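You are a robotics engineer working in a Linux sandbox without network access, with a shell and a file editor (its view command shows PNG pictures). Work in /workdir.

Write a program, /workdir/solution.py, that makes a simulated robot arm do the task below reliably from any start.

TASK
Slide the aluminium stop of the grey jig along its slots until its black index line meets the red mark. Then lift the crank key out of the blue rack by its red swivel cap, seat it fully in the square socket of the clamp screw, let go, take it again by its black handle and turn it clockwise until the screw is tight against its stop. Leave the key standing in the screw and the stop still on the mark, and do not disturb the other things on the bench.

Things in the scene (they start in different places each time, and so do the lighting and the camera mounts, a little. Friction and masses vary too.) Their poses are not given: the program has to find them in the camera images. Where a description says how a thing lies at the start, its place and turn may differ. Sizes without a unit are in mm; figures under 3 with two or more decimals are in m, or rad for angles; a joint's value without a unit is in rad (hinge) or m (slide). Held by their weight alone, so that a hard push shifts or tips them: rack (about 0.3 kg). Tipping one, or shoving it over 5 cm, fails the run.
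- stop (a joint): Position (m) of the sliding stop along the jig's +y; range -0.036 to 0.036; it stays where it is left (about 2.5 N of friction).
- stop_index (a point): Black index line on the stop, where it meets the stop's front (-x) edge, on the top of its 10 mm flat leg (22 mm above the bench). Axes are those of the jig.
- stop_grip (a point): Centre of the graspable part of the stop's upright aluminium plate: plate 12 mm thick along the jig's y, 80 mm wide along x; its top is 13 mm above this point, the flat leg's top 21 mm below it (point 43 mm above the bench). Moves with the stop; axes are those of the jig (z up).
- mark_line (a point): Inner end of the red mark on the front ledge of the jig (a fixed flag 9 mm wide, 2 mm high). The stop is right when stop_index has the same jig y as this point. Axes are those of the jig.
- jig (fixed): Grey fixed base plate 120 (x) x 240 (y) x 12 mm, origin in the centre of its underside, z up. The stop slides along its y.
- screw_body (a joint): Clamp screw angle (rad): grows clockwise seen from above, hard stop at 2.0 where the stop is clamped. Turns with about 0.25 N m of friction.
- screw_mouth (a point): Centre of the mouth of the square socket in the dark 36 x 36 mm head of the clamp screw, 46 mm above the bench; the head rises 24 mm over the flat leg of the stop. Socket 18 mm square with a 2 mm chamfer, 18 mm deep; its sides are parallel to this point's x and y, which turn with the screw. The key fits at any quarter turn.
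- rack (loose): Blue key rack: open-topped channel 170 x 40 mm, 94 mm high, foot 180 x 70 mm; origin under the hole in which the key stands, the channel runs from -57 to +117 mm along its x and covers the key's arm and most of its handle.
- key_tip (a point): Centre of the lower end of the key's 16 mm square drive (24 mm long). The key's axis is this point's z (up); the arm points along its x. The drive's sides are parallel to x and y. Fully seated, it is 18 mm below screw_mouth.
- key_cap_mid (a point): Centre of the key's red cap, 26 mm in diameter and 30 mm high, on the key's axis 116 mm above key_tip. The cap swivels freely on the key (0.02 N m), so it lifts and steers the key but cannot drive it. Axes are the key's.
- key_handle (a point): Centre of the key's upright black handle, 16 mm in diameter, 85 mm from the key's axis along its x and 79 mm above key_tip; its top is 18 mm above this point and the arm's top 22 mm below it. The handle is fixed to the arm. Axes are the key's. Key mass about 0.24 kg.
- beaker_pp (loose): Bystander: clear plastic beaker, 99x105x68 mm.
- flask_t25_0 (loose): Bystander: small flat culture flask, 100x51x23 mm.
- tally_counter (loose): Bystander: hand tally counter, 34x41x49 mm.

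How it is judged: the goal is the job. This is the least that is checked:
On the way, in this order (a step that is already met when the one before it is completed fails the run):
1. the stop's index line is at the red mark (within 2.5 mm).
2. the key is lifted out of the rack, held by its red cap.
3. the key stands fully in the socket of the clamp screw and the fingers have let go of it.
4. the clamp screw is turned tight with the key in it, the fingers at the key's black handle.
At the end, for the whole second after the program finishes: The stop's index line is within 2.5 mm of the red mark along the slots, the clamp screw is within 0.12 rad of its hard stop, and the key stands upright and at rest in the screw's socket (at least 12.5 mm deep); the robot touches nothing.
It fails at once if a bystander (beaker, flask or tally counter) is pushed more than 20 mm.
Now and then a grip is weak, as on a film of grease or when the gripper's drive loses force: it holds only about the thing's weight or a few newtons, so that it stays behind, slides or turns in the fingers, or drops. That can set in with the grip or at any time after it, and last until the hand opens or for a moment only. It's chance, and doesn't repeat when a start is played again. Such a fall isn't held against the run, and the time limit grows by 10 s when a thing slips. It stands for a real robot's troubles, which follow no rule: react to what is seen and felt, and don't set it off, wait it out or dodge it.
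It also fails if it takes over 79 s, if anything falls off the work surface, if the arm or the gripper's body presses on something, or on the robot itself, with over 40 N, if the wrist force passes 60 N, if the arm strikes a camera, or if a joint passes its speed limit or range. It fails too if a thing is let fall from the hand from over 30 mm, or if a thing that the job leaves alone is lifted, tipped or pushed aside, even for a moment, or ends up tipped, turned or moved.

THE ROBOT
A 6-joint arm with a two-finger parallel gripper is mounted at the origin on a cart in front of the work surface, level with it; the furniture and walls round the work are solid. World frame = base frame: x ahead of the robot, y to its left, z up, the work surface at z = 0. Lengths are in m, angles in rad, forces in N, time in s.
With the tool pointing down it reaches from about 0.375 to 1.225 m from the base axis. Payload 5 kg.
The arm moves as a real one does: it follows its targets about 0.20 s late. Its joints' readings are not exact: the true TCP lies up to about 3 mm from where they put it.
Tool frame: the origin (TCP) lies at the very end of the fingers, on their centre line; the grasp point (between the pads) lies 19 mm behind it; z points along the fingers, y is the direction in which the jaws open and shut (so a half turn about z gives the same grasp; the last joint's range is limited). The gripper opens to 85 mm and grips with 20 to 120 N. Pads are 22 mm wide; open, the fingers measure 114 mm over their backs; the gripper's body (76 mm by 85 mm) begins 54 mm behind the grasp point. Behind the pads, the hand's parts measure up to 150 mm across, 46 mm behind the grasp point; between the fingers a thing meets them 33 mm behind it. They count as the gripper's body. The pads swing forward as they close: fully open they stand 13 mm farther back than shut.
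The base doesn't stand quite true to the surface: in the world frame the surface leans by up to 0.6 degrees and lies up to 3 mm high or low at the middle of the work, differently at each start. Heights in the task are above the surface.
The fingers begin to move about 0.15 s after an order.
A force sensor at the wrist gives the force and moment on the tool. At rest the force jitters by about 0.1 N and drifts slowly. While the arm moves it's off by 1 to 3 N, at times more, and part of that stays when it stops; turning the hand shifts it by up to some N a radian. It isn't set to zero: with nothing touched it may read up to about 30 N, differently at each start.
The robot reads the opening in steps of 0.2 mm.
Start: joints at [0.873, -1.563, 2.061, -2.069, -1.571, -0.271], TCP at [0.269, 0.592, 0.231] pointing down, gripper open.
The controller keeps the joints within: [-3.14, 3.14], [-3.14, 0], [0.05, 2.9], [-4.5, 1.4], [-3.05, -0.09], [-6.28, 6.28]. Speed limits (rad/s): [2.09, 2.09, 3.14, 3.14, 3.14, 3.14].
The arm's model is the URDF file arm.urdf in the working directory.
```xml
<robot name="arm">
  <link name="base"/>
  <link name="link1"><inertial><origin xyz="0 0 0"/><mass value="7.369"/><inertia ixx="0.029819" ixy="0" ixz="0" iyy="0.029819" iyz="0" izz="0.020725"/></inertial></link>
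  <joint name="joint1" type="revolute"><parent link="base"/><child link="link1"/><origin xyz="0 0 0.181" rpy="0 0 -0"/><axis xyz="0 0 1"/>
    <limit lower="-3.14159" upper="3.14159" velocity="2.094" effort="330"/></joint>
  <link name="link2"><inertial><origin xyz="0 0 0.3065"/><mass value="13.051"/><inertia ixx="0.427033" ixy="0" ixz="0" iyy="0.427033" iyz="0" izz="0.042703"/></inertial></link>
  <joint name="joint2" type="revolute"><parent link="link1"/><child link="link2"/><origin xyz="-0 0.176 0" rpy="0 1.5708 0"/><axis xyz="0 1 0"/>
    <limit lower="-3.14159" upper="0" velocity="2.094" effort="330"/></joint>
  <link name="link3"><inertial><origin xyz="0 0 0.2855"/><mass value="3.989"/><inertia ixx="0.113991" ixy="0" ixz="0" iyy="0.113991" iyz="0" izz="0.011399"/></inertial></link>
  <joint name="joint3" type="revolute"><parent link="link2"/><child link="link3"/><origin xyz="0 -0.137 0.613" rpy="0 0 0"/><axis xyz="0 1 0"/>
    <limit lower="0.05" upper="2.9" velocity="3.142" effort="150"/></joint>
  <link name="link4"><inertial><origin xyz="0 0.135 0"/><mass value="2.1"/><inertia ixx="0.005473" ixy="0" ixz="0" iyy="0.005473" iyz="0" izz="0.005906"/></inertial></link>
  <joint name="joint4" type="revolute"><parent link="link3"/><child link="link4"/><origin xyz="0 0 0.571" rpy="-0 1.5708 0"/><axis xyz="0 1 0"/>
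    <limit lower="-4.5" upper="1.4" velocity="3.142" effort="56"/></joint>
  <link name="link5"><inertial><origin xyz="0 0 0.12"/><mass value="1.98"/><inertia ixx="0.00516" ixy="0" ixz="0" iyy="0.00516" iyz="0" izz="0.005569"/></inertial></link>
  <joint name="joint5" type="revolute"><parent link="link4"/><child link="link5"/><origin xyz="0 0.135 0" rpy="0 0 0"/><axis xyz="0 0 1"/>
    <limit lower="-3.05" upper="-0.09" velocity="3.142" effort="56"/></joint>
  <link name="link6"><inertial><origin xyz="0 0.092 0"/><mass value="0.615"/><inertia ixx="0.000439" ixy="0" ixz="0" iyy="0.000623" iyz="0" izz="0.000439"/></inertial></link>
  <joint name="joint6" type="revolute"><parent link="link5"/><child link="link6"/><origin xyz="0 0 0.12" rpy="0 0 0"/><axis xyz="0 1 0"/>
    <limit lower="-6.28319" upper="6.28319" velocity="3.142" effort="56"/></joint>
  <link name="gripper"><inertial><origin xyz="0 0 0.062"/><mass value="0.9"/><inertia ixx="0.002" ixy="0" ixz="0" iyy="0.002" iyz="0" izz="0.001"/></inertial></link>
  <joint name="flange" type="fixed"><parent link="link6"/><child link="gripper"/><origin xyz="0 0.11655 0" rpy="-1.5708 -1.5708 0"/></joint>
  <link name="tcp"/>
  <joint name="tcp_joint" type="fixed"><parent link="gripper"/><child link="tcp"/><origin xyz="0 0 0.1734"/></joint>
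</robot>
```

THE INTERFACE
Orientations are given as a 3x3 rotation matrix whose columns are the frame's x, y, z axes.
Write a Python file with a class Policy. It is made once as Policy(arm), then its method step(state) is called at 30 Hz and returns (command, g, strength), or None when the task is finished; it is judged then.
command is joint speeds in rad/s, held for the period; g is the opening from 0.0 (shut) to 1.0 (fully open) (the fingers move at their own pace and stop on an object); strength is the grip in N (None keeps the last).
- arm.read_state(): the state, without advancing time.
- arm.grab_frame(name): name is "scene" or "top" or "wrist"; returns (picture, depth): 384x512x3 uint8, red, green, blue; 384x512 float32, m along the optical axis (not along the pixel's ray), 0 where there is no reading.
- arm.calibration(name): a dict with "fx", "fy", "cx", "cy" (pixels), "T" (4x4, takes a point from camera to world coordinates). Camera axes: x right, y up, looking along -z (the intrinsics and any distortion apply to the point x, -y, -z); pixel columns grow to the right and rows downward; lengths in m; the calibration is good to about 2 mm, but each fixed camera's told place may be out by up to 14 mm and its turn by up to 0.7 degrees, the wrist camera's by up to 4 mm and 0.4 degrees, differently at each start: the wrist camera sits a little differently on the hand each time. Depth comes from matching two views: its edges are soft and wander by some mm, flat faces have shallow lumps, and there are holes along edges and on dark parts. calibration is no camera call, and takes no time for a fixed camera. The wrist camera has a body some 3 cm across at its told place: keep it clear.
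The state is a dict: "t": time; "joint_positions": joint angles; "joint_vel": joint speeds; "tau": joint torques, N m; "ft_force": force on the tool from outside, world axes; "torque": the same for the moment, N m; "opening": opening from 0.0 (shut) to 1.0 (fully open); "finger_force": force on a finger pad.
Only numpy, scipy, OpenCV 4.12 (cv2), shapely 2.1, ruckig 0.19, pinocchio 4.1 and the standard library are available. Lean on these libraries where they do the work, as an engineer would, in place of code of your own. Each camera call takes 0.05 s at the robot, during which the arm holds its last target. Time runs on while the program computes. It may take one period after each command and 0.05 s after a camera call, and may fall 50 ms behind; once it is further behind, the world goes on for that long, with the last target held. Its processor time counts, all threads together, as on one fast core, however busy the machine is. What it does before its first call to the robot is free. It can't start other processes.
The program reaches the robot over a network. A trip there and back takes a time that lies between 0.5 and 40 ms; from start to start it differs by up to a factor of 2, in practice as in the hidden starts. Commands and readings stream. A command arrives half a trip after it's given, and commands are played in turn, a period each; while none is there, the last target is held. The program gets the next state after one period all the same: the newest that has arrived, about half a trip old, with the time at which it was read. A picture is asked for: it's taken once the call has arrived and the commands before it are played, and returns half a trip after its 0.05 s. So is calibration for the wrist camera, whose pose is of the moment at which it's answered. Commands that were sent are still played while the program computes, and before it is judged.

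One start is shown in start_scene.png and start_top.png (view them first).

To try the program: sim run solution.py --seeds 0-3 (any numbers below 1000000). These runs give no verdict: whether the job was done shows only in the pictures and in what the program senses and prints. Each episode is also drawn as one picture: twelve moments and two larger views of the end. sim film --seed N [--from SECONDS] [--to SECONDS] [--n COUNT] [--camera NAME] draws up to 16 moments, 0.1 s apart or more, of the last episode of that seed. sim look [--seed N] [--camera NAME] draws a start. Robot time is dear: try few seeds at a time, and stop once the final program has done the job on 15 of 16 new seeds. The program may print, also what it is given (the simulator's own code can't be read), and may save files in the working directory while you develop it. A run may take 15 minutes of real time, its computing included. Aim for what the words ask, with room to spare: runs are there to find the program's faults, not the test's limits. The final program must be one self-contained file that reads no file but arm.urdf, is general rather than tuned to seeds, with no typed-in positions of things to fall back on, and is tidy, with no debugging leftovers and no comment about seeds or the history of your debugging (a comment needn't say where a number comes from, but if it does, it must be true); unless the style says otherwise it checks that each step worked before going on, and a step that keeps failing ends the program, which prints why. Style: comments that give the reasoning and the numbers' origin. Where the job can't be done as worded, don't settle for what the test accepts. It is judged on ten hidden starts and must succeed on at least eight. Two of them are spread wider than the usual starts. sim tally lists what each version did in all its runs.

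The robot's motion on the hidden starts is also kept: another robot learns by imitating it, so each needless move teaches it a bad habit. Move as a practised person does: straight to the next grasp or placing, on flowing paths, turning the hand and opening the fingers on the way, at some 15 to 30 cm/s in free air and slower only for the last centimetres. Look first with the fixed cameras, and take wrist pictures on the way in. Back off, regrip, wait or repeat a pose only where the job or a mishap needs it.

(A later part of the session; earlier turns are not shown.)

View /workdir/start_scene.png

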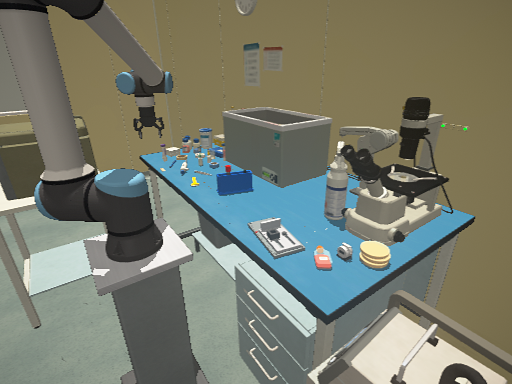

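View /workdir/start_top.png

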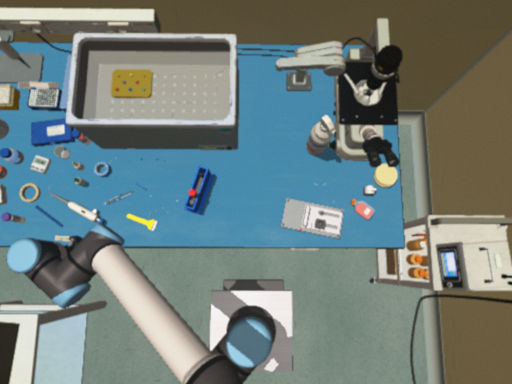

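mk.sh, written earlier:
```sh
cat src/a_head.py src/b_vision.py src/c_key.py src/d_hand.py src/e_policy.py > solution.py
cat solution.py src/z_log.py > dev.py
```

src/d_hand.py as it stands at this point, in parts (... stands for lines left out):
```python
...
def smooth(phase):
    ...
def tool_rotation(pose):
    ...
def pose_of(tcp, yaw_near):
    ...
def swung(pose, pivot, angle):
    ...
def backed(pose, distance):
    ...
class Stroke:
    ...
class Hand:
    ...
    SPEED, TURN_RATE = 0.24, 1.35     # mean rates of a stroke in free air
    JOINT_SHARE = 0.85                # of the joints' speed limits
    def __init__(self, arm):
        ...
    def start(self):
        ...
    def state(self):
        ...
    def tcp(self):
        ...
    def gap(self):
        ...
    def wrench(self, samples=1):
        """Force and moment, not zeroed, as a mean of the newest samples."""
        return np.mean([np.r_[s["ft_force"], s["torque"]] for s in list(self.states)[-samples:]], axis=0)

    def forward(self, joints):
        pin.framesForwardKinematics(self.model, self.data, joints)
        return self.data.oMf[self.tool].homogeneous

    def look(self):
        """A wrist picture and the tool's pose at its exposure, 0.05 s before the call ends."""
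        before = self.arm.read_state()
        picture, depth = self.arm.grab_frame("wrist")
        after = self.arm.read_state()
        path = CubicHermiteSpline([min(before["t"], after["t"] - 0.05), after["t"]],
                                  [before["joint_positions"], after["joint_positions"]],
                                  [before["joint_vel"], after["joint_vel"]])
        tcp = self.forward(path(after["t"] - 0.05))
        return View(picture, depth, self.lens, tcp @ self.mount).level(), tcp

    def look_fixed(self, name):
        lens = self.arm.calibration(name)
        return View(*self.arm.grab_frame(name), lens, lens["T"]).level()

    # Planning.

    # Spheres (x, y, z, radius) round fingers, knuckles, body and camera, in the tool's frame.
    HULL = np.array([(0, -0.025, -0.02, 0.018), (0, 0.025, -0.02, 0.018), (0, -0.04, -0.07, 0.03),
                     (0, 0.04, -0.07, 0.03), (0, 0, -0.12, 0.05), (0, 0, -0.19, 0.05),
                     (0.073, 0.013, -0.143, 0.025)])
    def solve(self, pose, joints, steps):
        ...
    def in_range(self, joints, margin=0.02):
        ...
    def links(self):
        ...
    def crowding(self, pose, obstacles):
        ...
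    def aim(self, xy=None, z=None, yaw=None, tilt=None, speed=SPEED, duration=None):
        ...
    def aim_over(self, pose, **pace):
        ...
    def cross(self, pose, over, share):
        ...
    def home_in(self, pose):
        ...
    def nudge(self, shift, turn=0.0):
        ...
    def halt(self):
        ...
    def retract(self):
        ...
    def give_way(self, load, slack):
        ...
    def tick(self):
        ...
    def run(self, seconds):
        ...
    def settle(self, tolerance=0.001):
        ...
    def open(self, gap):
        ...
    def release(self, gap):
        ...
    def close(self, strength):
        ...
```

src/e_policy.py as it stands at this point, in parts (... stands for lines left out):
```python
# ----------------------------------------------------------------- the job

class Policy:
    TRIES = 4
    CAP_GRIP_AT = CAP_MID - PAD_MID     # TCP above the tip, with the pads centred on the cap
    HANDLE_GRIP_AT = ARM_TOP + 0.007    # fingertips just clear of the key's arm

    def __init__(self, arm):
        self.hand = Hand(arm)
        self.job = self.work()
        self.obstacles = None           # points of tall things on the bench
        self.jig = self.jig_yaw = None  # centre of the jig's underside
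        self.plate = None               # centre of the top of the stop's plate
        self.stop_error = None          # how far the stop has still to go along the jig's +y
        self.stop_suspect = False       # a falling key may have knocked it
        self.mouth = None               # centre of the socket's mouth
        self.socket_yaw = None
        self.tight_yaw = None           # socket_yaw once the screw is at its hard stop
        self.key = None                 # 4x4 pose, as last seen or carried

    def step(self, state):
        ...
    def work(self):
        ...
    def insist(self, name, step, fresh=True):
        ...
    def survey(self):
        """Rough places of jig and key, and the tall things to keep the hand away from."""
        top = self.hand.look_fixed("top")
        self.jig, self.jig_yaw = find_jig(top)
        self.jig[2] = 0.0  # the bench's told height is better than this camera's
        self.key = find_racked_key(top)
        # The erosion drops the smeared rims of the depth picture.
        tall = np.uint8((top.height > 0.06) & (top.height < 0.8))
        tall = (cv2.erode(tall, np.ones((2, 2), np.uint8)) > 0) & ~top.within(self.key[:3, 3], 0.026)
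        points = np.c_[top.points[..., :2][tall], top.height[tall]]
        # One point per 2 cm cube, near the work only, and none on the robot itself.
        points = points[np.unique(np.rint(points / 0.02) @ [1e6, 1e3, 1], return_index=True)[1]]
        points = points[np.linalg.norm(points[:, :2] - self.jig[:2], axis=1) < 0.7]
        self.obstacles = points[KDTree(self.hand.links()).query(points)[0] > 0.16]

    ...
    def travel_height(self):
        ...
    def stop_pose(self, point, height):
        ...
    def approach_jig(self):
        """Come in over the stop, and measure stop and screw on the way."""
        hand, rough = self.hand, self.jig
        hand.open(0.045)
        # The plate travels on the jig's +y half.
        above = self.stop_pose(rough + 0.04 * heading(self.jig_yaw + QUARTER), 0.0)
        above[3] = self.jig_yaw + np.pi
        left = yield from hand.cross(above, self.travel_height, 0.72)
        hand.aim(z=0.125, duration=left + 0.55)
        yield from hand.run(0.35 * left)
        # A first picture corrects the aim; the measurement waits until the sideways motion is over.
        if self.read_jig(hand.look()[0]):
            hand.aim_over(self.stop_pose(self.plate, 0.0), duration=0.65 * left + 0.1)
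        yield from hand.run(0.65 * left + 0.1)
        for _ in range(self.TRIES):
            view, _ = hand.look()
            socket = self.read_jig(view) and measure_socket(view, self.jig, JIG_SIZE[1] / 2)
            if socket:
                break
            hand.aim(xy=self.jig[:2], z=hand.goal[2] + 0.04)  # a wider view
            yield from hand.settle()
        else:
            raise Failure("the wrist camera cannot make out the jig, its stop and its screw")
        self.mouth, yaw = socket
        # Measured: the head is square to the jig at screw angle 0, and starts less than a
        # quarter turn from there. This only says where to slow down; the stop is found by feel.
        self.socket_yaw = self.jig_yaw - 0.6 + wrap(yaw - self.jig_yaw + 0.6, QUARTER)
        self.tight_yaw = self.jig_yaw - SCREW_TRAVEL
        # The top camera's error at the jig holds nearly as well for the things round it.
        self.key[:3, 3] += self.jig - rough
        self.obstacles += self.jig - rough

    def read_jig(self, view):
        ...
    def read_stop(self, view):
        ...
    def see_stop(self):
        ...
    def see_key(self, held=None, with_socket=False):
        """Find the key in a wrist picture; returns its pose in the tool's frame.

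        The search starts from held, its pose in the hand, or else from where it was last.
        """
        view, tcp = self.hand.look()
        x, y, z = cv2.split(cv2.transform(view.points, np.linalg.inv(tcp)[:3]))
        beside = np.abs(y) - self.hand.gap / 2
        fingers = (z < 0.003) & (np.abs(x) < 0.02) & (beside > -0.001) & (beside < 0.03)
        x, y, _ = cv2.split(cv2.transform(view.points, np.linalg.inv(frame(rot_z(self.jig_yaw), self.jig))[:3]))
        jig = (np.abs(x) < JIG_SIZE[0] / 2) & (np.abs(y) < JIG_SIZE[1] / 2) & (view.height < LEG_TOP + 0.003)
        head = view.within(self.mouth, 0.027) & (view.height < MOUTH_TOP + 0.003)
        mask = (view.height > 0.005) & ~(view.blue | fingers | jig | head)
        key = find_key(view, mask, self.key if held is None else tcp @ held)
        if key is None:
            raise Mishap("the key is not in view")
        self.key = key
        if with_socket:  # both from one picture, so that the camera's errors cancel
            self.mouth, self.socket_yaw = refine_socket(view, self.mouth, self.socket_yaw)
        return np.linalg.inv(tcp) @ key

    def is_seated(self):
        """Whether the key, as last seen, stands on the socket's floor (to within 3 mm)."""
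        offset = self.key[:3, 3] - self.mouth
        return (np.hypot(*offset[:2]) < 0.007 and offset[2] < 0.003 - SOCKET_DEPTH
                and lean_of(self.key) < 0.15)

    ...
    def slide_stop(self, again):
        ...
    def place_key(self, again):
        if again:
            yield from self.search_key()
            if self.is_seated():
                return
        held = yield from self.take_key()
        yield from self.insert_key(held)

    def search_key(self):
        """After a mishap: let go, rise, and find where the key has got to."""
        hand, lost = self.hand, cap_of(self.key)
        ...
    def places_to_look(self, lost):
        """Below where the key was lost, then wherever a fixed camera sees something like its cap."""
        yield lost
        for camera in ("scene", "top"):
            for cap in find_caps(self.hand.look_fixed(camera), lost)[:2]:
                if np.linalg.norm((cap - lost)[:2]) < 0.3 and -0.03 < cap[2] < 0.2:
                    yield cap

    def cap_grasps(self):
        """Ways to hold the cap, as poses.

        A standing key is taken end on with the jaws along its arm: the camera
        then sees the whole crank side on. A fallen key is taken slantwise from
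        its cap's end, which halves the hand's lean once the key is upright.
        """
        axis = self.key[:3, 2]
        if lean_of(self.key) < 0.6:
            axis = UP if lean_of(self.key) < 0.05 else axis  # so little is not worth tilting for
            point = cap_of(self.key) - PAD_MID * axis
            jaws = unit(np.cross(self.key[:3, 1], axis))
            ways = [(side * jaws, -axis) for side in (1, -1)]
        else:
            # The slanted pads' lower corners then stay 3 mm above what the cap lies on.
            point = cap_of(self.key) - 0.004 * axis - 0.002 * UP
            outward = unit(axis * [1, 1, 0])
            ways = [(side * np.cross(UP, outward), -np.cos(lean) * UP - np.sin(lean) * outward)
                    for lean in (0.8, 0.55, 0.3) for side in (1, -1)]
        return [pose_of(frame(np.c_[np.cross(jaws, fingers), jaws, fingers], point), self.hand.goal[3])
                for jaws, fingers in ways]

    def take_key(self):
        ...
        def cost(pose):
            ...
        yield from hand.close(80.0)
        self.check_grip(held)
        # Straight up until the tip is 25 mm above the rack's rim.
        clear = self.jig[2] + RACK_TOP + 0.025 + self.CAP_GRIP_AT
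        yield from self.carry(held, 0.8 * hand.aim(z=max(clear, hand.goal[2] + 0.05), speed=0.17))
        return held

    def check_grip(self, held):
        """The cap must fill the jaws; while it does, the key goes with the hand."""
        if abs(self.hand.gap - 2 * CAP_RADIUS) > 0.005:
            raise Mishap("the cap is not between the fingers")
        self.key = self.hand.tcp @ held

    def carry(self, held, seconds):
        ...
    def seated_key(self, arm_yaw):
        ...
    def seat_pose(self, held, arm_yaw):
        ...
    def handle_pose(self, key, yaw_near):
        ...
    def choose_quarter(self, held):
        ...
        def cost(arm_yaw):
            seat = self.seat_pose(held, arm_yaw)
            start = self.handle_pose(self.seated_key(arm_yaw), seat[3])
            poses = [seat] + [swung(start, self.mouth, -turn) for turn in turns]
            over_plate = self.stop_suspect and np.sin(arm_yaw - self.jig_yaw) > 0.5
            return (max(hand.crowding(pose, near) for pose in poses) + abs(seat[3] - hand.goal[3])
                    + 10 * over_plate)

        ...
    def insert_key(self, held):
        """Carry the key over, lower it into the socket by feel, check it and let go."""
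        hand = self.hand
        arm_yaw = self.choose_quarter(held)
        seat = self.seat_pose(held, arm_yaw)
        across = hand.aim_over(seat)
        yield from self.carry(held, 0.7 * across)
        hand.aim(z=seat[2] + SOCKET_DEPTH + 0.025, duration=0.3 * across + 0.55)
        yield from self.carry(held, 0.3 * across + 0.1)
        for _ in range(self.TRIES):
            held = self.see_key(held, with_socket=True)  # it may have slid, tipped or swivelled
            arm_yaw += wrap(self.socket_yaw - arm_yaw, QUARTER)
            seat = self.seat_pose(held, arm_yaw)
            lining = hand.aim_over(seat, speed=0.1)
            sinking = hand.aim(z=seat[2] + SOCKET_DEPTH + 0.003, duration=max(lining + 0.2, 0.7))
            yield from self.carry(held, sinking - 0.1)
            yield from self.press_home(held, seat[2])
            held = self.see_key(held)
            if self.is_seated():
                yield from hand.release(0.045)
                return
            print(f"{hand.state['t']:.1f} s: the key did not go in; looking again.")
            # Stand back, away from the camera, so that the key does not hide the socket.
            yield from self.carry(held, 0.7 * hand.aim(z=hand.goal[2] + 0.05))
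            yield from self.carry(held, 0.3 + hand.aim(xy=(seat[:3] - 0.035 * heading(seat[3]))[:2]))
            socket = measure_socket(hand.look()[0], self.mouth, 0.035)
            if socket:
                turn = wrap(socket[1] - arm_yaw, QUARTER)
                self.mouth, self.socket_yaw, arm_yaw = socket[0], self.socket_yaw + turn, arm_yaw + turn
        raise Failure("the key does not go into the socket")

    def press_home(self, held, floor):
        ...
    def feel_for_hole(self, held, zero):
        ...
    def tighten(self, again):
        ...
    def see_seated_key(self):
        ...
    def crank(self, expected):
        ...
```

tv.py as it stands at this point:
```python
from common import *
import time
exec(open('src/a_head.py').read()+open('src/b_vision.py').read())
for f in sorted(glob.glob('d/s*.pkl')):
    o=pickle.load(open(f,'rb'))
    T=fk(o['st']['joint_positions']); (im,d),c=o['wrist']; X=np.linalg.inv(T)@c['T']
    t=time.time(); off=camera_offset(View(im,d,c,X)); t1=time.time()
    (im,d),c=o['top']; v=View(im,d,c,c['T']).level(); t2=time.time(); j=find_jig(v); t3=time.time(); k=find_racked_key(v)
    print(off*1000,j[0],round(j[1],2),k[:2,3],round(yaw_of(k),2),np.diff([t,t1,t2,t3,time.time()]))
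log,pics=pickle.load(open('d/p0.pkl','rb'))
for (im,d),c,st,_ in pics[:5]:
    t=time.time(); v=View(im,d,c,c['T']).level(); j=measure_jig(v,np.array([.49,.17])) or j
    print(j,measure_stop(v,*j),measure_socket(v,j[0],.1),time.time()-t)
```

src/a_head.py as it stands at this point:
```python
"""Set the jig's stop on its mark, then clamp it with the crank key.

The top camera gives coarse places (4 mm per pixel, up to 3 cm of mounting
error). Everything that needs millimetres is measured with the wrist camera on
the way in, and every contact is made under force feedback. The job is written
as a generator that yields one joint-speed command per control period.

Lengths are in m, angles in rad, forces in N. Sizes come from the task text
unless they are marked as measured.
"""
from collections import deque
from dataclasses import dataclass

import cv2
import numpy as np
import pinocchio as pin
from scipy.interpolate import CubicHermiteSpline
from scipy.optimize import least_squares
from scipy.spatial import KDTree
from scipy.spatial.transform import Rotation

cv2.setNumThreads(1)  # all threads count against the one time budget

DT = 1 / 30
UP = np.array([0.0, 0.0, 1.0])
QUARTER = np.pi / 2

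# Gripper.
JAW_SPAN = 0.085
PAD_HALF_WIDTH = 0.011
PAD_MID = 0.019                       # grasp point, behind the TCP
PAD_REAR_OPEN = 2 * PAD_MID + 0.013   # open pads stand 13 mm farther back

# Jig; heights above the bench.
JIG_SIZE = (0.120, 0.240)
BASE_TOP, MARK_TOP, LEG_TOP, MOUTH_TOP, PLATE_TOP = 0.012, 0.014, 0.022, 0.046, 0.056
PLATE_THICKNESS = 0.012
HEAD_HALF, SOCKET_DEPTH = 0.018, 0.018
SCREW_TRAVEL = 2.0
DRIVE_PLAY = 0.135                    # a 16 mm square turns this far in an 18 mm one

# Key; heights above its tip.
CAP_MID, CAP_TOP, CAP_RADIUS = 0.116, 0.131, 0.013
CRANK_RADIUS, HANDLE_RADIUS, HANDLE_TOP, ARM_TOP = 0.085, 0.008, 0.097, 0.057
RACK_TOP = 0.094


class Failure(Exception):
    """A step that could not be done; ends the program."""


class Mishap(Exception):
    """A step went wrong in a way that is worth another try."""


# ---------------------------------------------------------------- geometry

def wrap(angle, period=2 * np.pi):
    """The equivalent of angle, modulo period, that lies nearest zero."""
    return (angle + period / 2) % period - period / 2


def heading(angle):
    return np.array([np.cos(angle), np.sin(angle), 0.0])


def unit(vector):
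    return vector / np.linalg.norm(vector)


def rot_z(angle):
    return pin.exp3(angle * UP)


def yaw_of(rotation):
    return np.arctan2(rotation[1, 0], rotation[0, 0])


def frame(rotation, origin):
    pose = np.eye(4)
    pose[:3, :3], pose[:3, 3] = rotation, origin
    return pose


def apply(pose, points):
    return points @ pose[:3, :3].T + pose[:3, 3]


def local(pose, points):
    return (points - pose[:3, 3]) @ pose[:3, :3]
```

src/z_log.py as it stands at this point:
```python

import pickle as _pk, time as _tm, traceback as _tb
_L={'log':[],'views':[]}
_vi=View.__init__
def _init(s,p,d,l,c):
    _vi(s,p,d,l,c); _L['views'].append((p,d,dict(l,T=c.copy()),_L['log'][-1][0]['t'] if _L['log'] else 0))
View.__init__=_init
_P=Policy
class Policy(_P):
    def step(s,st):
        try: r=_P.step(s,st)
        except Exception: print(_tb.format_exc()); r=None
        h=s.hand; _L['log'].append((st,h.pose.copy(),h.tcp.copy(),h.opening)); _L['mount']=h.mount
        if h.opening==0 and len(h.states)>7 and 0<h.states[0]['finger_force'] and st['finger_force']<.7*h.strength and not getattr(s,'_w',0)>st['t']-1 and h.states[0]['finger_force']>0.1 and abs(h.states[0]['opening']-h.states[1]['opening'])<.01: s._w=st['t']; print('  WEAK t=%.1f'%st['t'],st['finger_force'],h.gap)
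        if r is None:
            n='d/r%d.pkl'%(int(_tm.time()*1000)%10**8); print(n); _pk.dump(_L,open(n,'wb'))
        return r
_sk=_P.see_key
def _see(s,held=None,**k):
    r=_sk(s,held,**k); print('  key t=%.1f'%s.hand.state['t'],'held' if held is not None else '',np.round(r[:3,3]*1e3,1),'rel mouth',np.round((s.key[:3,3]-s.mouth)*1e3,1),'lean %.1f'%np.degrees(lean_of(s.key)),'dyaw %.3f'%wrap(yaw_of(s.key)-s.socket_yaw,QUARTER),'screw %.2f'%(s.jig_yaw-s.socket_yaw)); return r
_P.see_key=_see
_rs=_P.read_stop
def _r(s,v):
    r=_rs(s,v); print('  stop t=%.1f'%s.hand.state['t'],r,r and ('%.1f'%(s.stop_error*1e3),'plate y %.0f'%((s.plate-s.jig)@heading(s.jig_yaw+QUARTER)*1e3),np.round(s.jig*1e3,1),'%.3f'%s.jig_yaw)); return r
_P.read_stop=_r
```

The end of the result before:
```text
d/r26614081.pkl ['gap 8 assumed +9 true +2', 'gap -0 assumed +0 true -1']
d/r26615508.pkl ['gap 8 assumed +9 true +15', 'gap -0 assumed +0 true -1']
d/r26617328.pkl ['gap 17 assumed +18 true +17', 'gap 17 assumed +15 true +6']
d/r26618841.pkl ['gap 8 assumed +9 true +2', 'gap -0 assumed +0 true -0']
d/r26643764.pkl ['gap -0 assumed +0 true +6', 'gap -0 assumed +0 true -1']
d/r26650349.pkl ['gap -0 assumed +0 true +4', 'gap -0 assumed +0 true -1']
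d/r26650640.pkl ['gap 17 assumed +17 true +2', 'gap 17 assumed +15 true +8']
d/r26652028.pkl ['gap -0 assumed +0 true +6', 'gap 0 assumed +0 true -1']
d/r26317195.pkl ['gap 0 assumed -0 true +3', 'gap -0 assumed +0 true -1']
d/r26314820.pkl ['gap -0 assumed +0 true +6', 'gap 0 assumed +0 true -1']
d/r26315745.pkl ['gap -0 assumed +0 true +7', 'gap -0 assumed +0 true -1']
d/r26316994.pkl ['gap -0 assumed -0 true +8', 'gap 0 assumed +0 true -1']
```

```bash
cd /workdir; python3 - <<'E'
s=open('src/d_hand.py').read()
a=s.index("    def look(self)"); b=s.index("        return View(picture, depth, self.lens, tcp")
s=s[:a]+'''    def look(self):
        """A wrist picture, and the tool's pose at its exposure.

        Measured: the exposure comes at the start of the call's 0.05 s, with the
        network's delay split evenly before and after.
        """
        before = self.arm.read_state()
        picture, depth = self.arm.grab_frame("wrist")
        after = self.arm.read_state()
        span = max(after["t"] - before["t"], 0.05)
        path = CubicHermiteSpline([0.0, span], [before["joint_positions"], after["joint_positions"]],
                                  [before["joint_vel"], after["joint_vel"]])
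        tcp = self.forward(path((span - 0.05) / 2))
'''+s[b:]
open('src/d_hand.py','w').write(s)
s=open('src/e_policy.py').read()
s=s.replace('''        self.key = key
        if with_socket:  # both from one picture, so that the camera's errors cancel
''','''        self.key = key
        # Key and socket come from the one picture, so that the camera's errors cancel.
        self.mouth[2] = view.bench(self.mouth) + MOUTH_TOP
        if with_socket:
''')
open('src/e_policy.py','w').write(s)
E
cat > src/y_fault.py <<'E'
# fault injection, development only
_P2=Policy
class Policy(_P2):
    def step(s,st):
        r=_P2.step(s,st)
        if r is None: return r
        h=s.hand; g=r[1]; f=s.__dict__.setdefault('_f',{})
        oncap=h.strength==80 and h.opening==0 and abs(h.gap-.024)<.002
        if oncap and 'p' not in f and st['finger_force']>50: f['p']=h.tcp[:3,3].copy()
        if 'drop' not in f and 'p' in f and oncap:
            p=h.tcp[:3,3]; share=np.linalg.norm((p-f['p'])[:2])/np.linalg.norm((s.mouth-f['p'])[:2])
            if eval(DROP): f['drop']=st['t']; print('  INJECT drop t=%.1f'%st['t'])
        if 'drop' in f and st['t']<f['drop']+.2: g=.36
        if 'stop' in MODE and h.strength==25 and h.opening==0 and st['finger_force']>10: f.setdefault('stop',st['t'])
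        if 'stop' in f and f['stop']+.2<st['t'] and 'sdone' not in f:
            g=.3
            if h.opening>0: f['sdone']=1
        if 'handle' in MODE and h.strength==40 and h.opening==0 and st['finger_force']>10: f.setdefault('h',st['t'])
        if 'h' in f and f['h']+.8<st['t']<f['h']+1.2: g=.4
        return r[0],g,r[2]
if 'rim' in MODE:
    _sp=_P.seat_pose
    def _seat(s,held,a):
        p=_sp(s,held,a); p[:3]+=.0021*heading(s.jig[1]*1e4); return p
    _P.seat_pose=_seat
E
cat > fault.sh <<'E'
# usage: fault.sh name seeds drop-condition modes
(cat dev.py; echo "DROP='$3'; MODE='$4'"; cat src/y_fault.py) > f_$1.py
sim run f_$1.py --seeds $2 | grep -v 'drawn\|WEAK'
E
sh mk.sh; sh fault.sh a 20-21 'p[2]>f["p"][2]+.002' 'stop rim handle'; sh fault.sh b 22-23 'share>.25' ''
```

```text
seed 20: ran (37.0 s, 0.14 s of it while the program computed)
  peaks (forces smoothed over 0.04 s; joint_speed as a share of its limit): {'wrist_N': 12.71, 'joint_speed': 0.6}
  printed:
      stop t=3.4 True ('53.7', 'plate y 31', array([ 571.6, -266.9,    4.4]), '0.011')
      stop t=4.2 True ('53.4', 'plate y 29', array([ 571.8, -266.1,    3.3]), '0.011')
      stop t=7.0 True ('7.9', 'plate y 75', array([ 571.8, -266.1,    3.3]), '0.011')
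    7.0 s, setting the stop: the grip on the plate gave way.
      stop t=8.0 True ('7.3', 'plate y 75', array([ 571.8, -266.1,    3.3]), '0.011')
      stop t=10.7 True ('0.7', 'plate y 82', array([ 571.8, -266.1,    3.3]), '0.011')
      stop t=11.3 True ('0.1', 'plate y 83', array([ 571.8, -266.1,    3.3]), '0.011')
      key t=13.3  [ 21.6  11.1 176.5] rel mouth [ 13.3 529.3 -46.9] lean 0.5 dyaw 0.568 screw 0.19
      INJECT drop t=15.1
    15.6 s, seating the key: the cap is not between the fingers.
      key t=16.1  [  2.   -0.5 214.6] rel mouth [ 12.3 530.  -46.5] lean 1.8 dyaw 0.556 screw 0.19
      key t=16.4  [  1.8  -1.2 225.1] rel mouth [ 12.4 529.8 -46.6] lean 1.3 dyaw 0.553 screw 0.19
      key t=21.6 held [-0.6 -1.3 98. ] rel mouth [-1.1  2.6 49.2] lean 1.7 dyaw 0.020 screw 0.20
    22.7 s: the key is on the socket's rim; feeling for the hole.
      key t=25.7 held [ 0.4 -0.7 97.9] rel mouth [ -1.8   1.2 -17.7] lean 0.6 dyaw -0.003 screw 0.20
      key t=27.2  [ 52.6 -27.8 150.8] rel mouth [ -1.    0.7 -17.7] lean 0.5 dyaw 0.004 screw 0.20
      key t=30.6  [ 84.2  -0.8 141.9] rel mouth [  0.4   0.7 -17.7] lean 0.9 dyaw -0.725 screw 0.20
    30.6 s, tightening the screw: the handle slipped before the screw was tight.
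      key t=31.1  [ 83.5  -1.2 151. ] rel mouth [  0.8   1.2 -17.7] lean 0.6 dyaw -0.136 screw 0.79
      key t=35.6  [ 86.   -1.6 142.4] rel mouth [ -0.2   0.2 -17.7] lean 0.9 dyaw 0.275 screw 0.79
    Done: index 0.1 mm from the mark, key 17.7 mm deep and leaning 0.9 degrees, screw about 0.05 rad from its stop.
    d/r26765384.pkl
seed 21: ran (35.88 s, 0.13 s of it while the program computed)
  peaks (forces smoothed over 0.04 s; joint_speed as a share of its limit): {'wrist_N': 15.02, 'joint_speed': 0.64}
  printed:
      stop t=2.2 True ('36.3', 'plate y 31', array([5.759e+02, 1.218e+02, 4.000e-01]), '-0.248')
      stop t=2.8 True ('35.9', 'plate y 30', array([5.754e+02, 1.221e+02, 3.000e-01]), '-0.249')
      stop t=5.4 True ('6.4', 'plate y 59', array([5.754e+02, 1.221e+02, 3.000e-01]), '-0.249')
    5.4 s, setting the stop: the grip on the plate gave way.
      stop t=6.4 True ('5.9', 'plate y 60', array([5.754e+02, 1.221e+02, 3.000e-01]), '-0.249')
      stop t=9.1 True ('-0.4', 'plate y 65', array([5.754e+02, 1.221e+02, 3.000e-01]), '-0.249')
      stop t=9.4 True ('-0.9', 'plate y 66', array([5.754e+02, 1.221e+02, 3.000e-01]), '-0.249')
      stop t=10.0 True ('-0.4', 'plate y 66', array([5.754e+02, 1.221e+02, 3.000e-01]), '-0.249')
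      key t=12.1  [ 22.5  -4.1 169.9] rel mouth [ -54.7 -324.2  -37.1] lean 1.6 dyaw 0.522 screw 0.57
      INJECT drop t=13.8
    14.2 s, seating the key: the cap is not between the fingers.
      key t=14.8  [  2.6   0.8 211.1] rel mouth [ -53.9 -324.2  -37. ] lean 1.7 dyaw 0.510 screw 0.57
      key t=15.1  [  2.3   0.8 219.3] rel mouth [ -53.6 -323.9  -36.9] lean 1.5 dyaw 0.514 screw 0.57
      key t=19.4 held [ 1.6  1.3 97.7] rel mouth [ 0.1 -0.9 55.4] lean 0.4 dyaw 0.011 screw 0.58
    20.4 s: the key is on the socket's rim; feeling for the hole.
      key t=24.8 held [ 2.4  2.1 97.5] rel mouth [ -0.6  -0.5 -17.2] lean 0.6 dyaw -0.001 screw 0.58
      key t=26.3  [ 53.5  28.3 149.3] rel mouth [  1.7   0.2 -17.1] lean 0.5 dyaw -0.004 screw 0.58
      key t=29.7  [ 84.9  -2.3 140.6] rel mouth [  0.5  -0.9 -17.1] lean 0.3 dyaw -0.708 screw 0.58
    29.7 s, tightening the screw: the handle slipped before the screw was tight.
      key t=30.2  [ 84.9  -0.2 149.4] rel mouth [  1.4  -0.8 -17.1] lean 0.5 dyaw -0.150 screw 1.16
      key t=34.5  [ 84.1  -2.1 140.7] rel mouth [  0.2  -1.  -17.1] lean 0.3 dyaw 0.625 screw 1.16
    Done: index 0.4 mm from the mark, key 17.1 mm deep and leaning 0.3 degrees, screw about 0.03 rad from its stop.
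    d/r26769820.pkl
2 run
seed 22: ran (29.29 s, 0.17 s of it while the program computed)
  peaks (forces smoothed over 0.04 s; joint_speed as a share of its limit): {'wrist_N': 14.75, 'joint_speed': 0.71}
  printed:
      stop t=2.7 True ('51.0', 'plate y 31', array([ 5.671e+02, -3.490e+01, -1.000e-01]), '0.089')
      stop t=3.4 True ('50.9', 'plate y 29', array([568. , -35.5,  -0.6]), '0.094')
      stop t=6.1 True ('1.2', 'plate y 79', array([568. , -35.5,  -0.6]), '0.094')
      stop t=6.8 True ('0.7', 'plate y 80', array([568. , -35.5,  -0.6]), '0.094')
      key t=8.3  [ 16.6  -3.  173. ] rel mouth [-105.3  234.5  -40.4] lean 0.6 dyaw 0.394 screw 0.22
      INJECT drop t=11.2
    11.6 s, seating the key: the cap is not between the fingers.
      key t=12.2  [ 61.8 -66.3 209.3] rel mouth [-62.5  75.3 -34.6] lean 79.8 dyaw 0.244 screw 0.22
      key t=14.0  [ 53.5  -1.8 171.9] rel mouth [-64.2  75.2 -35. ] lean 79.3 dyaw 0.248 screw 0.22
      key t=18.0 held [63.1  0.1 93.5] rel mouth [-2.7  0.8 48.5] lean 1.7 dyaw 0.022 screw 0.23
      key t=19.9 held [63.1 -1.6 93.1] rel mouth [ -0.5   1.1 -17.9] lean 0.7 dyaw -0.003 screw 0.23
      stop t=22.2 True ('0.7', 'plate y 79', array([568. , -35.5,  -0.6]), '0.094')
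      key t=22.9  [ 50.3 -43.8 151. ] rel mouth [ -0.5  -0.  -17.8] lean 0.3 dyaw 0.002 screw 0.23
      key t=27.9  [ 84.1  -2.9 141.6] rel mouth [ -1.4  -1.5 -17.9] lean 0.2 dyaw -0.301 screw 0.23
    Done: index 0.7 mm from the mark, key 17.9 mm deep and leaning 0.2 degrees, screw about 0.03 rad from its stop.
    d/r26816969.pkl
seed 23: stopped at 14.05 s: the arm or the gripper's body pressed on something with over 40 N (gripper body/arm wrist3 on water_bath_c4) (14.05 s, 0.15 s of it while the program computed)
  peaks (forces smoothed over 0.04 s; joint_speed as a share of its limit): {'wrist_N': 40.3, 'joint_speed': 0.72}
  printed:
      stop t=2.1 True ('35.3', 'plate y 38', array([597.3, 165.8,   3.4]), '-0.238')
      stop t=2.7 True ('35.1', 'plate y 37', array([596.7, 165.9,   2.1]), '-0.236')
      stop t=5.4 True ('0.4', 'plate y 72', array([596.7, 165.9,   2.1]), '-0.236')
      stop t=6.0 True ('-0.2', 'plate y 73', array([596.7, 165.9,   2.1]), '-0.236')
      key t=8.3  [ 27.1  -4.4 170.2] rel mouth [-110.8 -384.4  -39. ] lean 1.0 dyaw 0.396 screw 0.38
      INJECT drop t=11.5
    11.9 s, seating the key: the cap is not between the fingers.
      key t=13.1  [  2.8 -18.6 218.5] rel mouth [ -30.7 -175.6  -36.8] lean 87.0 dyaw -0.507 screw 0.38
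2 run
```

```bash
cd /workdir; sim film --seed 23 --from 11 --to 14 --n 6 --camera top; cp $(ls -t pics/*.png | head -1) m.png; cp $(ls -t pics/film_*_22.png | head -1) m2.png
```

View /workdir/m.png

View /workdir/m2.png

```text
picture: /workdir/pics/part_0_23.png
```

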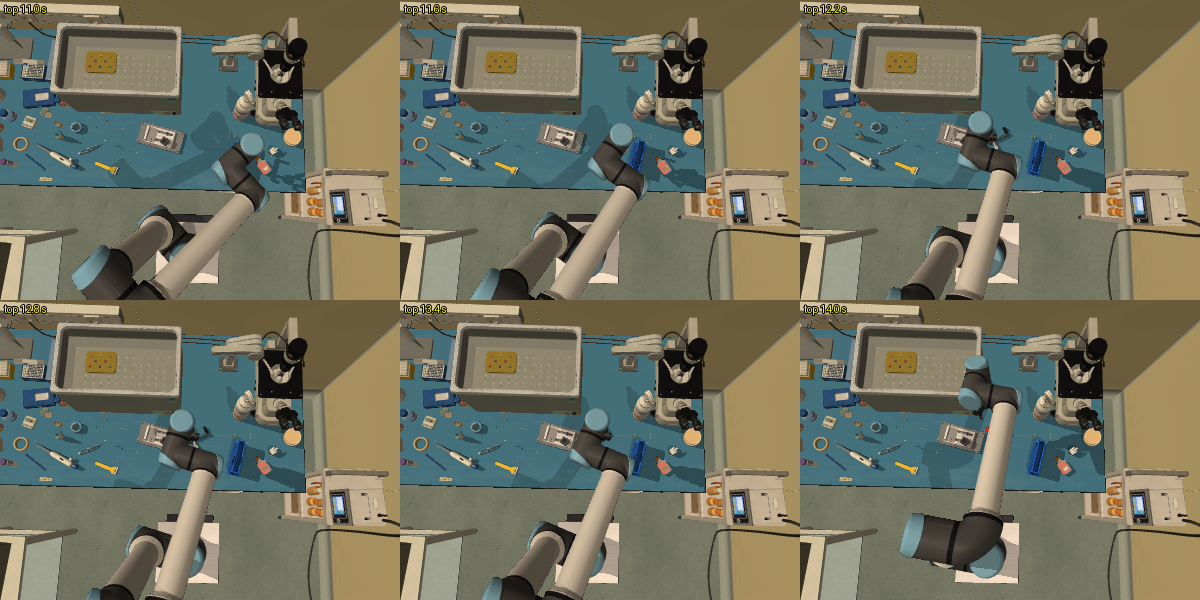

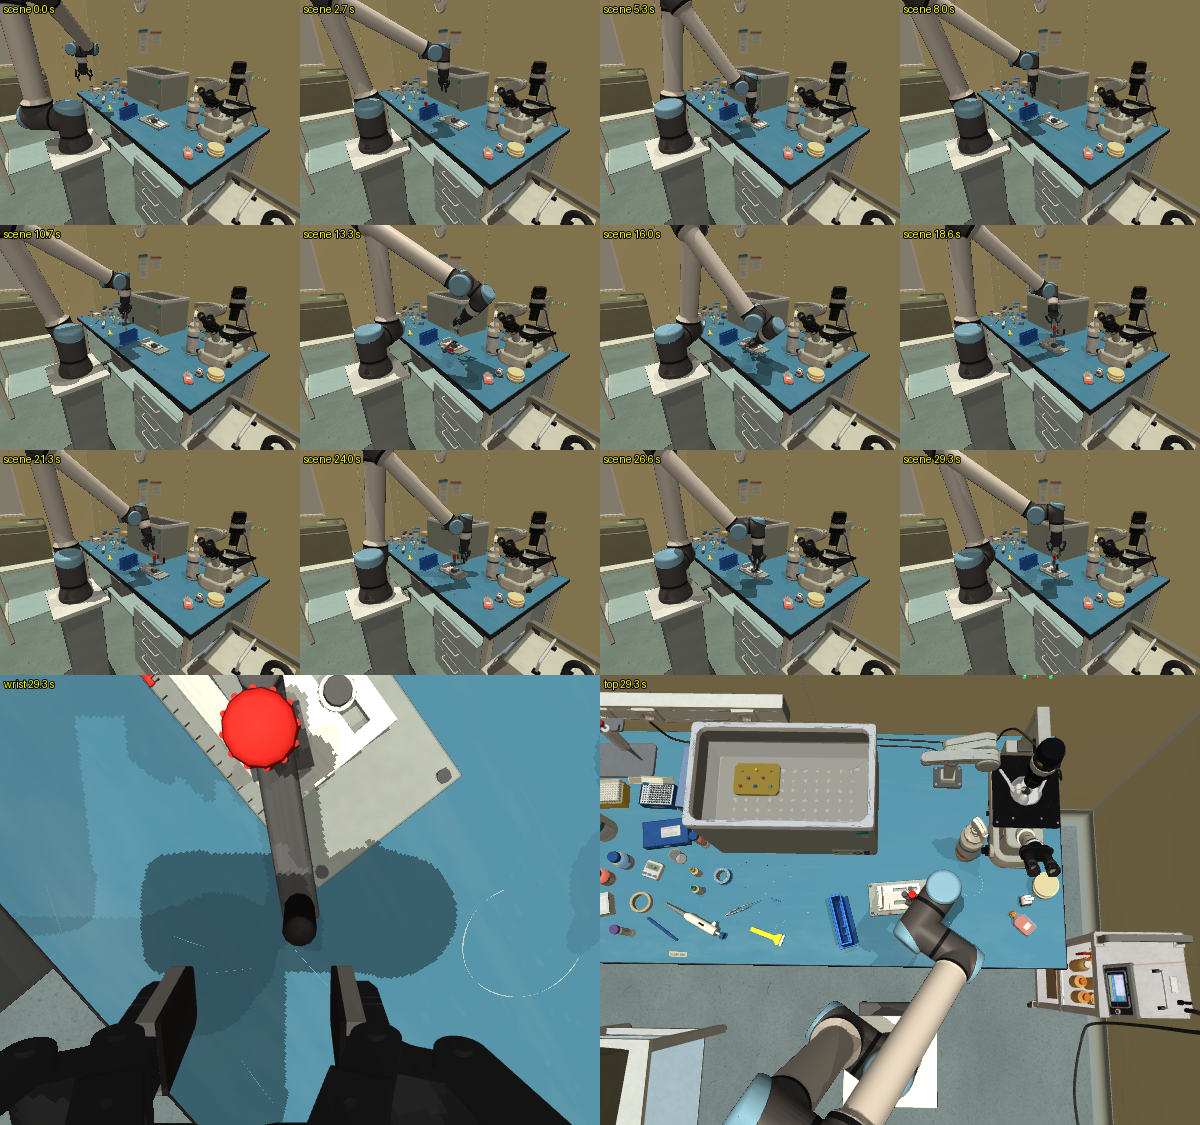

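```bash
cd /workdir; python3 - <<'E'
s=open('src/e_policy.py').read()
def rep(a,b,cnt=1):
    global s
    assert s.count(a)>=1,a
    s=s.replace(a,b)
rep('''        self.obstacles = None           # points of tall things on the bench
''','''        self.top = self.top_error = None    # the first top picture, and how far off it proved
        self.obstacles = None           # points of the things that stand on the bench
''')
rep('''        top = self.hand.look_fixed("top")
        self.jig, self''','''        top = self.top = self.hand.look_fixed("top")
        self.jig, self''')
rep('''        # The erosion drops the smeared rims of the depth picture.
        tall = np.uint8((top.height > 0.06) & (top.height < 0.8))
''','''        # The jig itself does not count. The erosion drops the depth picture's smeared rims.
        least = np.where(top.within(self.jig, 0.14), 0.065, 0.03)
        tall = np.uint8((top.height > least) & (top.height < 0.8))
''')
rep('''        self.key[:3, 3] += self.jig - rough
        self.obstacles += self.jig - rough
''','''        self.top_error = self.jig - rough
        self.key[:3, 3] += self.top_error
        self.obstacles += self.top_error
''')
rep('''    def is_seated(self):''','''    def see_held_key(self, held, with_socket=False):
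        """Where the key is in the hand now: it may have slid, tipped or swivelled."""
        try:
            return self.see_key(held, with_socket)
        except Mishap:  # a poor picture is no reason to let go of a key that the fingers feel
            self.check_grip(held)
            return held

    def is_seated(self):''')
rep('''            if self.is_seated():
                return
        held = yield''','''            if self.is_seated():
                return
            if self.is_hemmed_in():
                yield from self.shift_key()
                yield from self.search_key()
                if self.is_hemmed_in():
                    raise Mishap("there is no room to take the fallen key by its cap")
        held = yield''')
a=s.index("    def cap_grasps("); b=s.index("    def check_grip(")
s=s[:a]+'''    def cap_grasps(self, key):
        """Ways to hold the cap, as poses.

        A standing key is taken end on with the jaws along its arm: the camera
        then sees the whole crank side on. A fallen key is taken slantwise from
        its cap's end, which halves the hand's lean once the key is upright.
        """
        axis, yaw_near = key[:3, 2], self.hand.goal[3]
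        if lean_of(key) < self.FALLEN:
            axis = UP if lean_of(key) < 0.05 else axis  # so little is not worth tilting for
            point = cap_of(key) - PAD_MID * axis
            ways = [(side * unit(np.cross(key[:3, 1], axis)), -axis) for side in (1, -1)]
        else:
            # The slanted pads' lower corners then stay 3 mm above what the cap lies on.
            point = cap_of(key) - 0.004 * axis - 0.002 * UP
            outward = unit(axis * [1, 1, 0])
            ways = [(np.cross(UP, outward), -np.cos(lean) * UP - np.sin(lean) * outward) for lean in (0.8, 0.6)]
            yaw_near = np.clip(yaw_near, -2.0, 2.0)  # keeps the last joint within its range
        return [pose_of(frame(np.c_[np.cross(jaws, fingers), jaws, fingers], point), yaw_near)
                for jaws, fingers in ways]

    def grasp_crowding(self, grasp):
        """The worst crowding on the way down to a grasp."""
        return max(self.hand.crowding(pose, self.obstacles) for pose in (grasp, backed(grasp, 0.07)))

    def is_hemmed_in(self):
        return lean_of(self.key) >= self.FALLEN and min(map(self.grasp_crowding, self.cap_grasps(self.key))) > 6

    def shift_key(self):
        """Take a fallen key by its drive, and lay it on free bench with its cap towards free space."""
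        hand = self.hand
        point = apply(self.key, 0.022 * UP) - 0.005 * UP
        jaws = unit(np.cross(UP, self.key[:3, 2]))
        grasps = [pose_of(frame(np.c_[np.cross(jaws, -UP) * side, jaws * side, -UP], point),
                          np.clip(hand.goal[3], -2.0, 2.0)) for side in (1, -1)]
        grasp = min(grasps, key=lambda pose: self.grasp_crowding(pose) + 0.5 * abs(pose[3] - hand.goal[3]))
        bare = cv2.medianBlur(np.uint8(self.top.blue & ~self.top.rack_blue & (self.top.height < 0.025)), 3)
        room = cv2.distanceTransform(bare, cv2.DIST_L2, 3) * self.top.depth / self.top.lens["fx"]
        rest = self.jig[2] + 0.011 - apply(self.key, KEY_SKELETON)[:, 2].min()  # down to the bench
        moves = sorted(product(np.radians(np.arange(-180, 181, 45)), *[np.arange(-0.15, 0.16, 0.03)] * 2),
                       key=lambda move: 0.03 * abs(move[0]) + np.hypot(*move[1:]))
        for turn, *shift in moves:
            place = swung(grasp, point, turn) + np.r_[shift, rest, 0.0, 0.0, 0.0]
            key = frame(rot_z(turn), place[:3] - rot_z(turn) @ point) @ self.key
            if (self.top.sample(room, apply(key, KEY_SKELETON) * [1, 1, 0] - self.top_error).min() > 0.03
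                    and self.grasp_crowding(place) + self.grasp_crowding(self.cap_grasps(key)[0]) < 1):
                break
        else:
            raise Failure("there is no free place to turn the fallen key round")
        hand.open(0.04)
        yield from hand.cross(grasp, self.travel_height, 0.8)
        yield from hand.home_in(grasp)
        if (yield from hand.close(100.0)) < 0.01:
            raise Mishap("the fingers missed the fallen key")
        yield from hand.cross(place, self.travel_height, 1.0)
        yield from hand.home_in(place)
        yield from hand.run(0.2)
        self.key = key

    def take_key(self):
        """Grip the cap and lift the key clear; returns the key's pose in the tool's frame."""
        hand = self.hand

        def cost(pose):
            slant = np.arccos(np.clip(-tool_rotation(pose)[:, 2] @ self.key[:3, 2], -1, 1))
            # With the camera leading, it looks down into the rack before the hand arrives.
            trailing = heading(pose[3])[:2] @ (pose[:2] - hand.goal[:2]) < 0
            return self.grasp_crowding(pose) + 0.5 * abs(pose[3] - hand.goal[3]) + 5 * slant + 0.6 * trailing

        above = backed(min(self.cap_grasps(self.key), key=cost), 0.07)
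        hand.open(0.05)
        if lean_of(self.key) < self.FALLEN:
            yield from hand.cross(above, self.travel_height, 0.85)
        else:  # a slanted hand swings wide: turn it well above the things on the bench
            yield from hand.cross(above, self.travel_height + 0.1, 0.9)
            yield from hand.run(hand.aim(z=above[2]))
        while np.linalg.norm(hand.tcp[:2, 3] - above[:2]) > 0.02:  # farther off, the rack hides the key
            yield from hand.tick()
        self.see_key()
        resting = self.key
        yield from hand.home_in(min(self.cap_grasps(resting), key=lambda pose: np.linalg.norm(
            tool_rotation(pose) - tool_rotation(hand.goal))))
        held = np.linalg.inv(frame(tool_rotation(hand.goal), hand.goal[:3])) @ resting
        yield from hand.close(80.0)
        self.check_grip(held)
        # Straight up until the tip is 25 mm above the rack's rim.
        clear = self.jig[2] + RACK_TOP + 0.025 + self.CAP_GRIP_AT
        lifting = hand.aim(z=max(clear, hand.goal[2] + 0.05), speed=0.17)
        yield from self.carry(held, 0.72 * lifting)
        # A key that creeps in the fingers is set back while that is still easy.
        taken, held = held, self.see_held_key(held)
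        if np.linalg.norm(cap_of(held) - cap_of(taken)) > 0.005:
            hand.halt()
            back = pose_of(resting @ np.linalg.inv(held), hand.goal[3])
            yield from hand.home_in(back + np.r_[0.003 * UP, 0.0, 0.0, 0.0])
            self.key = resting
            raise Mishap("the key slid in the fingers")
        yield from self.carry(held, 0.08 * lifting)
        return held

'''+s[b:]
rep('''    HANDLE_GRIP_AT =''','''    FALLEN = 0.6                        # a key that leans more than this counts as lying
    HANDLE_GRIP_AT =''')
rep('''            poses = [seat] + [swung''','''            poses = [seat] + [np.r_[pose[:2], hand.goal[2], pose[3:]] for pose in np.linspace(hand.goal, seat, 4)[1:3]]
            poses += [swung''')
rep('''            held = self.see_key(held, with_socket=True)  # it may have slid, tipped or swivelled
''','''            held = self.see_held_key(held, with_socket=True)
''')
rep('''            held = self.see_key(held)
            if self.is_seated''','''            held = self.see_held_key(held)
            if self.is_seated''')
open('src/e_policy.py','w').write(s)
s=open('src/a_head.py').read()
rep("from dataclasses import dataclass\n","from dataclasses import dataclass\nfrom itertools import product\n")
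open('src/a_head.py','w').write(s)
s=open('src/z_log.py').read()
rep("def _see(s,held=None,**k):\n    r=_sk(s,held,**k)","def _see(s,held=None,*a,**k):\n    r=_sk(s,held,*a,**k)")
open('src/z_log.py','w').write(s)
E
python3 -c "
import numpy as np
o=np.array([1.,0,0]);U=np.array([0,0,1.]);f=-.7*U-.7*o;print(np.cross(np.cross(U,o),f))"
sh mk.sh;  sh fault.sh b 23-26 'share>[.25,.03,.6,.9][int(abs(s.jig_yaw)*0+0)]' '' | grep -v 'stop t='
```

```text
[-0.7  0.   0.7]
seed 23: ran (38.68 s, 0.38 s of it while the program computed)
  peaks (forces smoothed over 0.04 s; joint_speed as a share of its limit): {'wrist_N': 22.64, 'joint_speed': 0.72}
  printed:
      key t=8.3  [ 27.   -4.6 170.3] rel mouth [-110.7 -384.3  -39. ] lean 0.9 dyaw 0.398 screw 0.37
      key t=10.4 held [ 0.2  0.1 98. ] rel mouth [-110.5 -383.    15. ] lean 0.5 dyaw 0.385 screw 0.37
      INJECT drop t=11.5
    12.0 s, seating the key: the cap is not between the fingers.
      key t=13.1  [  5.3 -18.7 218.8] rel mouth [ -32.7 -173.7  -37. ] lean 86.9 dyaw -0.517 screw 0.37
      key t=22.3  [128.1   0.4 219.1] rel mouth [ -80.3 -214.9  -37.6] lean 87.3 dyaw 0.281 screw 0.37
      key t=24.4  [ 67.    0.6 161.2] rel mouth [ -80.8 -215.   -37.6] lean 87.5 dyaw 0.275 screw 0.37
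      key t=26.9 held [74.  -0.3 85.6] rel mouth [ -80.1 -215.9   90.2] lean 86.1 dyaw 0.278 screw 0.37
      key t=29.1 held [76.1 -0.3 83.8] rel mouth [-4.4  1.6 42.4] lean 2.0 dyaw 0.012 screw 0.37
      key t=31.0 held [77.  -0.6 82.8] rel mouth [ -1.2   0.8 -17.7] lean 0.7 dyaw 0.001 screw 0.37
      key t=32.4  [ 82.9  23.4 135.8] rel mouth [  0.3  -1.9 -17.7] lean 0.7 dyaw 0.004 screw 0.37
      key t=37.3  [ 85.    0.6 141.2] rel mouth [ -1.6  -0.2 -17.8] lean 0.7 dyaw -0.157 screw 0.37
    Done: index 0.2 mm from the mark, key 17.8 mm deep and leaning 0.7 degrees, screw about 0.03 rad from its stop.
    d/r26971870.pkl
seed 24: stopped at 30.07 s: the arm or the gripper's body pressed on something with over 40 N (gripper body on stop_c7) (30.07 s, 0.33 s of it while the program computed)
  peaks (forces smoothed over 0.04 s; joint_speed as a share of its limit): {'wrist_N': 42.1, 'joint_speed': 0.85}
  printed:
      key t=9.4  [ 25.4   8.6 169.6] rel mouth [129.8 368.2 -35.6] lean 0.4 dyaw -0.100 screw 0.23
      key t=11.4 held [ 2.2 -0.1 97.5] rel mouth [130.6 369.5  19. ] lean 0.9 dyaw -0.113 screw 0.23
      INJECT drop t=12.4
    12.9 s, seating the key: the cap is not between the fingers.
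      key t=15.1  [-60.3 -75.5 219.6] rel mouth [ 64.2 195.8 -35.6] lean 86.9 dyaw 0.708 screw 0.23
      key t=25.4  [-87.8  -1.1 218.5] rel mouth [ 91.5 286.  -35.5] lean 88.0 dyaw -0.082 screw 0.23
      key t=29.2  [ 66.6  -3.2 160.2] rel mouth [ 88.3 285.9 -35. ] lean 87.7 dyaw -0.082 screw 0.23
seed 25: ran (28.46 s, 0.19 s of it while the program computed)
  peaks (forces smoothed over 0.04 s; joint_speed as a share of its limit): {'wrist_N': 50.27, 'joint_speed': 0.82}
  printed:
      key t=8.1  [ 25.    5.7 172. ] rel mouth [  65.3 -337.1  -37.5] lean 1.3 dyaw 0.479 screw 0.16
      key t=10.2 held [ 1.1  0.4 97.8] rel mouth [  65.5 -336.    23.3] lean 0.7 dyaw 0.473 screw 0.16
      INJECT drop t=11.1
    11.6 s, seating the key: the cap is not between the fingers.
      key t=12.6  [ 43.9 -19.1 208.2] rel mouth [  33.5 -122.3  -25.1] lean 87.4 dyaw -0.232 screw 0.16
      key t=14.7  [ 83.    1.8 149.3] rel mouth [  31.5 -122.7  -24.9] lean 87.6 dyaw -0.233 screw 0.16
      key t=17.1 held [88.7 -1.7 67.5] rel mouth [  34.  -122.8   99.6] lean 86.3 dyaw -0.222 screw 0.16
      key t=18.7 held [90.2 -1.7 66. ] rel mouth [-1.5 -5.9 49.3] lean 2.7 dyaw 0.000 screw 0.16
      key t=20.6 held [90.3 -0.7 65.1] rel mouth [ -0.6  -1.  -17.4] lean 0.6 dyaw 0.001 screw 0.16
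      key t=22.0  [ 89.3  21.9 131.6] rel mouth [ -0.1   0.2 -17.2] lean 0.9 dyaw 0.009 screw 0.16
      key t=27.1  [ 85.5  -2.7 140.4] rel mouth [  0.7   1.3 -17.2] lean 0.3 dyaw -0.360 screw 0.16
    Done: index 0.8 mm from the mark, key 17.2 mm deep and leaning 0.3 degrees, screw about 0.04 rad from its stop.
    d/r26964777.pkl
seed 26: ran (27.06 s, 0.2 s of it while the program computed)
  peaks (forces smoothed over 0.04 s; joint_speed as a share of its limit): {'wrist_N': 47.22, 'joint_speed': 0.74}
  printed:
      key t=7.8  [ 17.6 -15.9 172.1] rel mouth [  85.1 -244.4  -38.8] lean 1.8 dyaw -0.168 screw 0.21
      key t=10.0 held [ 0.9 -0.1 97.9] rel mouth [  85.6 -241.8   23.4] lean 0.4 dyaw -0.181 screw 0.21
      INJECT drop t=10.8
    11.2 s, seating the key: the cap is not between the fingers.
      key t=11.7  [ 71.5 -86.9 199.7] rel mouth [ 83.6 -85.3 -25.4] lean 77.4 dyaw 0.450 screw 0.21
      key t=13.7  [ 66.6   1.6 162.2] rel mouth [ 81.5 -83.7 -26.5] lean 76.7 dyaw 0.426 screw 0.21
      key t=16.0 held [74.5  0.3 84.8] rel mouth [ 82. -84.  76.] lean 75.2 dyaw 0.421 screw 0.21
      key t=17.6 held [77.   0.6 82.9] rel mouth [-1.1 -6.1 49. ] lean 3.2 dyaw 0.259 screw 0.46
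      key t=19.4 held [77.3  1.8 82.2] rel mouth [ -0.8  -0.8 -17.7] lean 0.7 dyaw -0.000 screw 0.46
      key t=20.9  [ 81.5  23.1 136.5] rel mouth [  1.6  -0.3 -17.8] lean 0.7 dyaw -0.001 screw 0.46
      key t=25.7  [ 84.4  -2.7 141.4] rel mouth [ -0.6  -0.9 -17.7] lean 0.4 dyaw -0.059 screw 0.46
    Done: index 1.1 mm from the mark, key 17.7 mm deep and leaning 0.4 degrees, screw about 0.05 rad from its stop.
    d/r26963808.pkl
4 run
```

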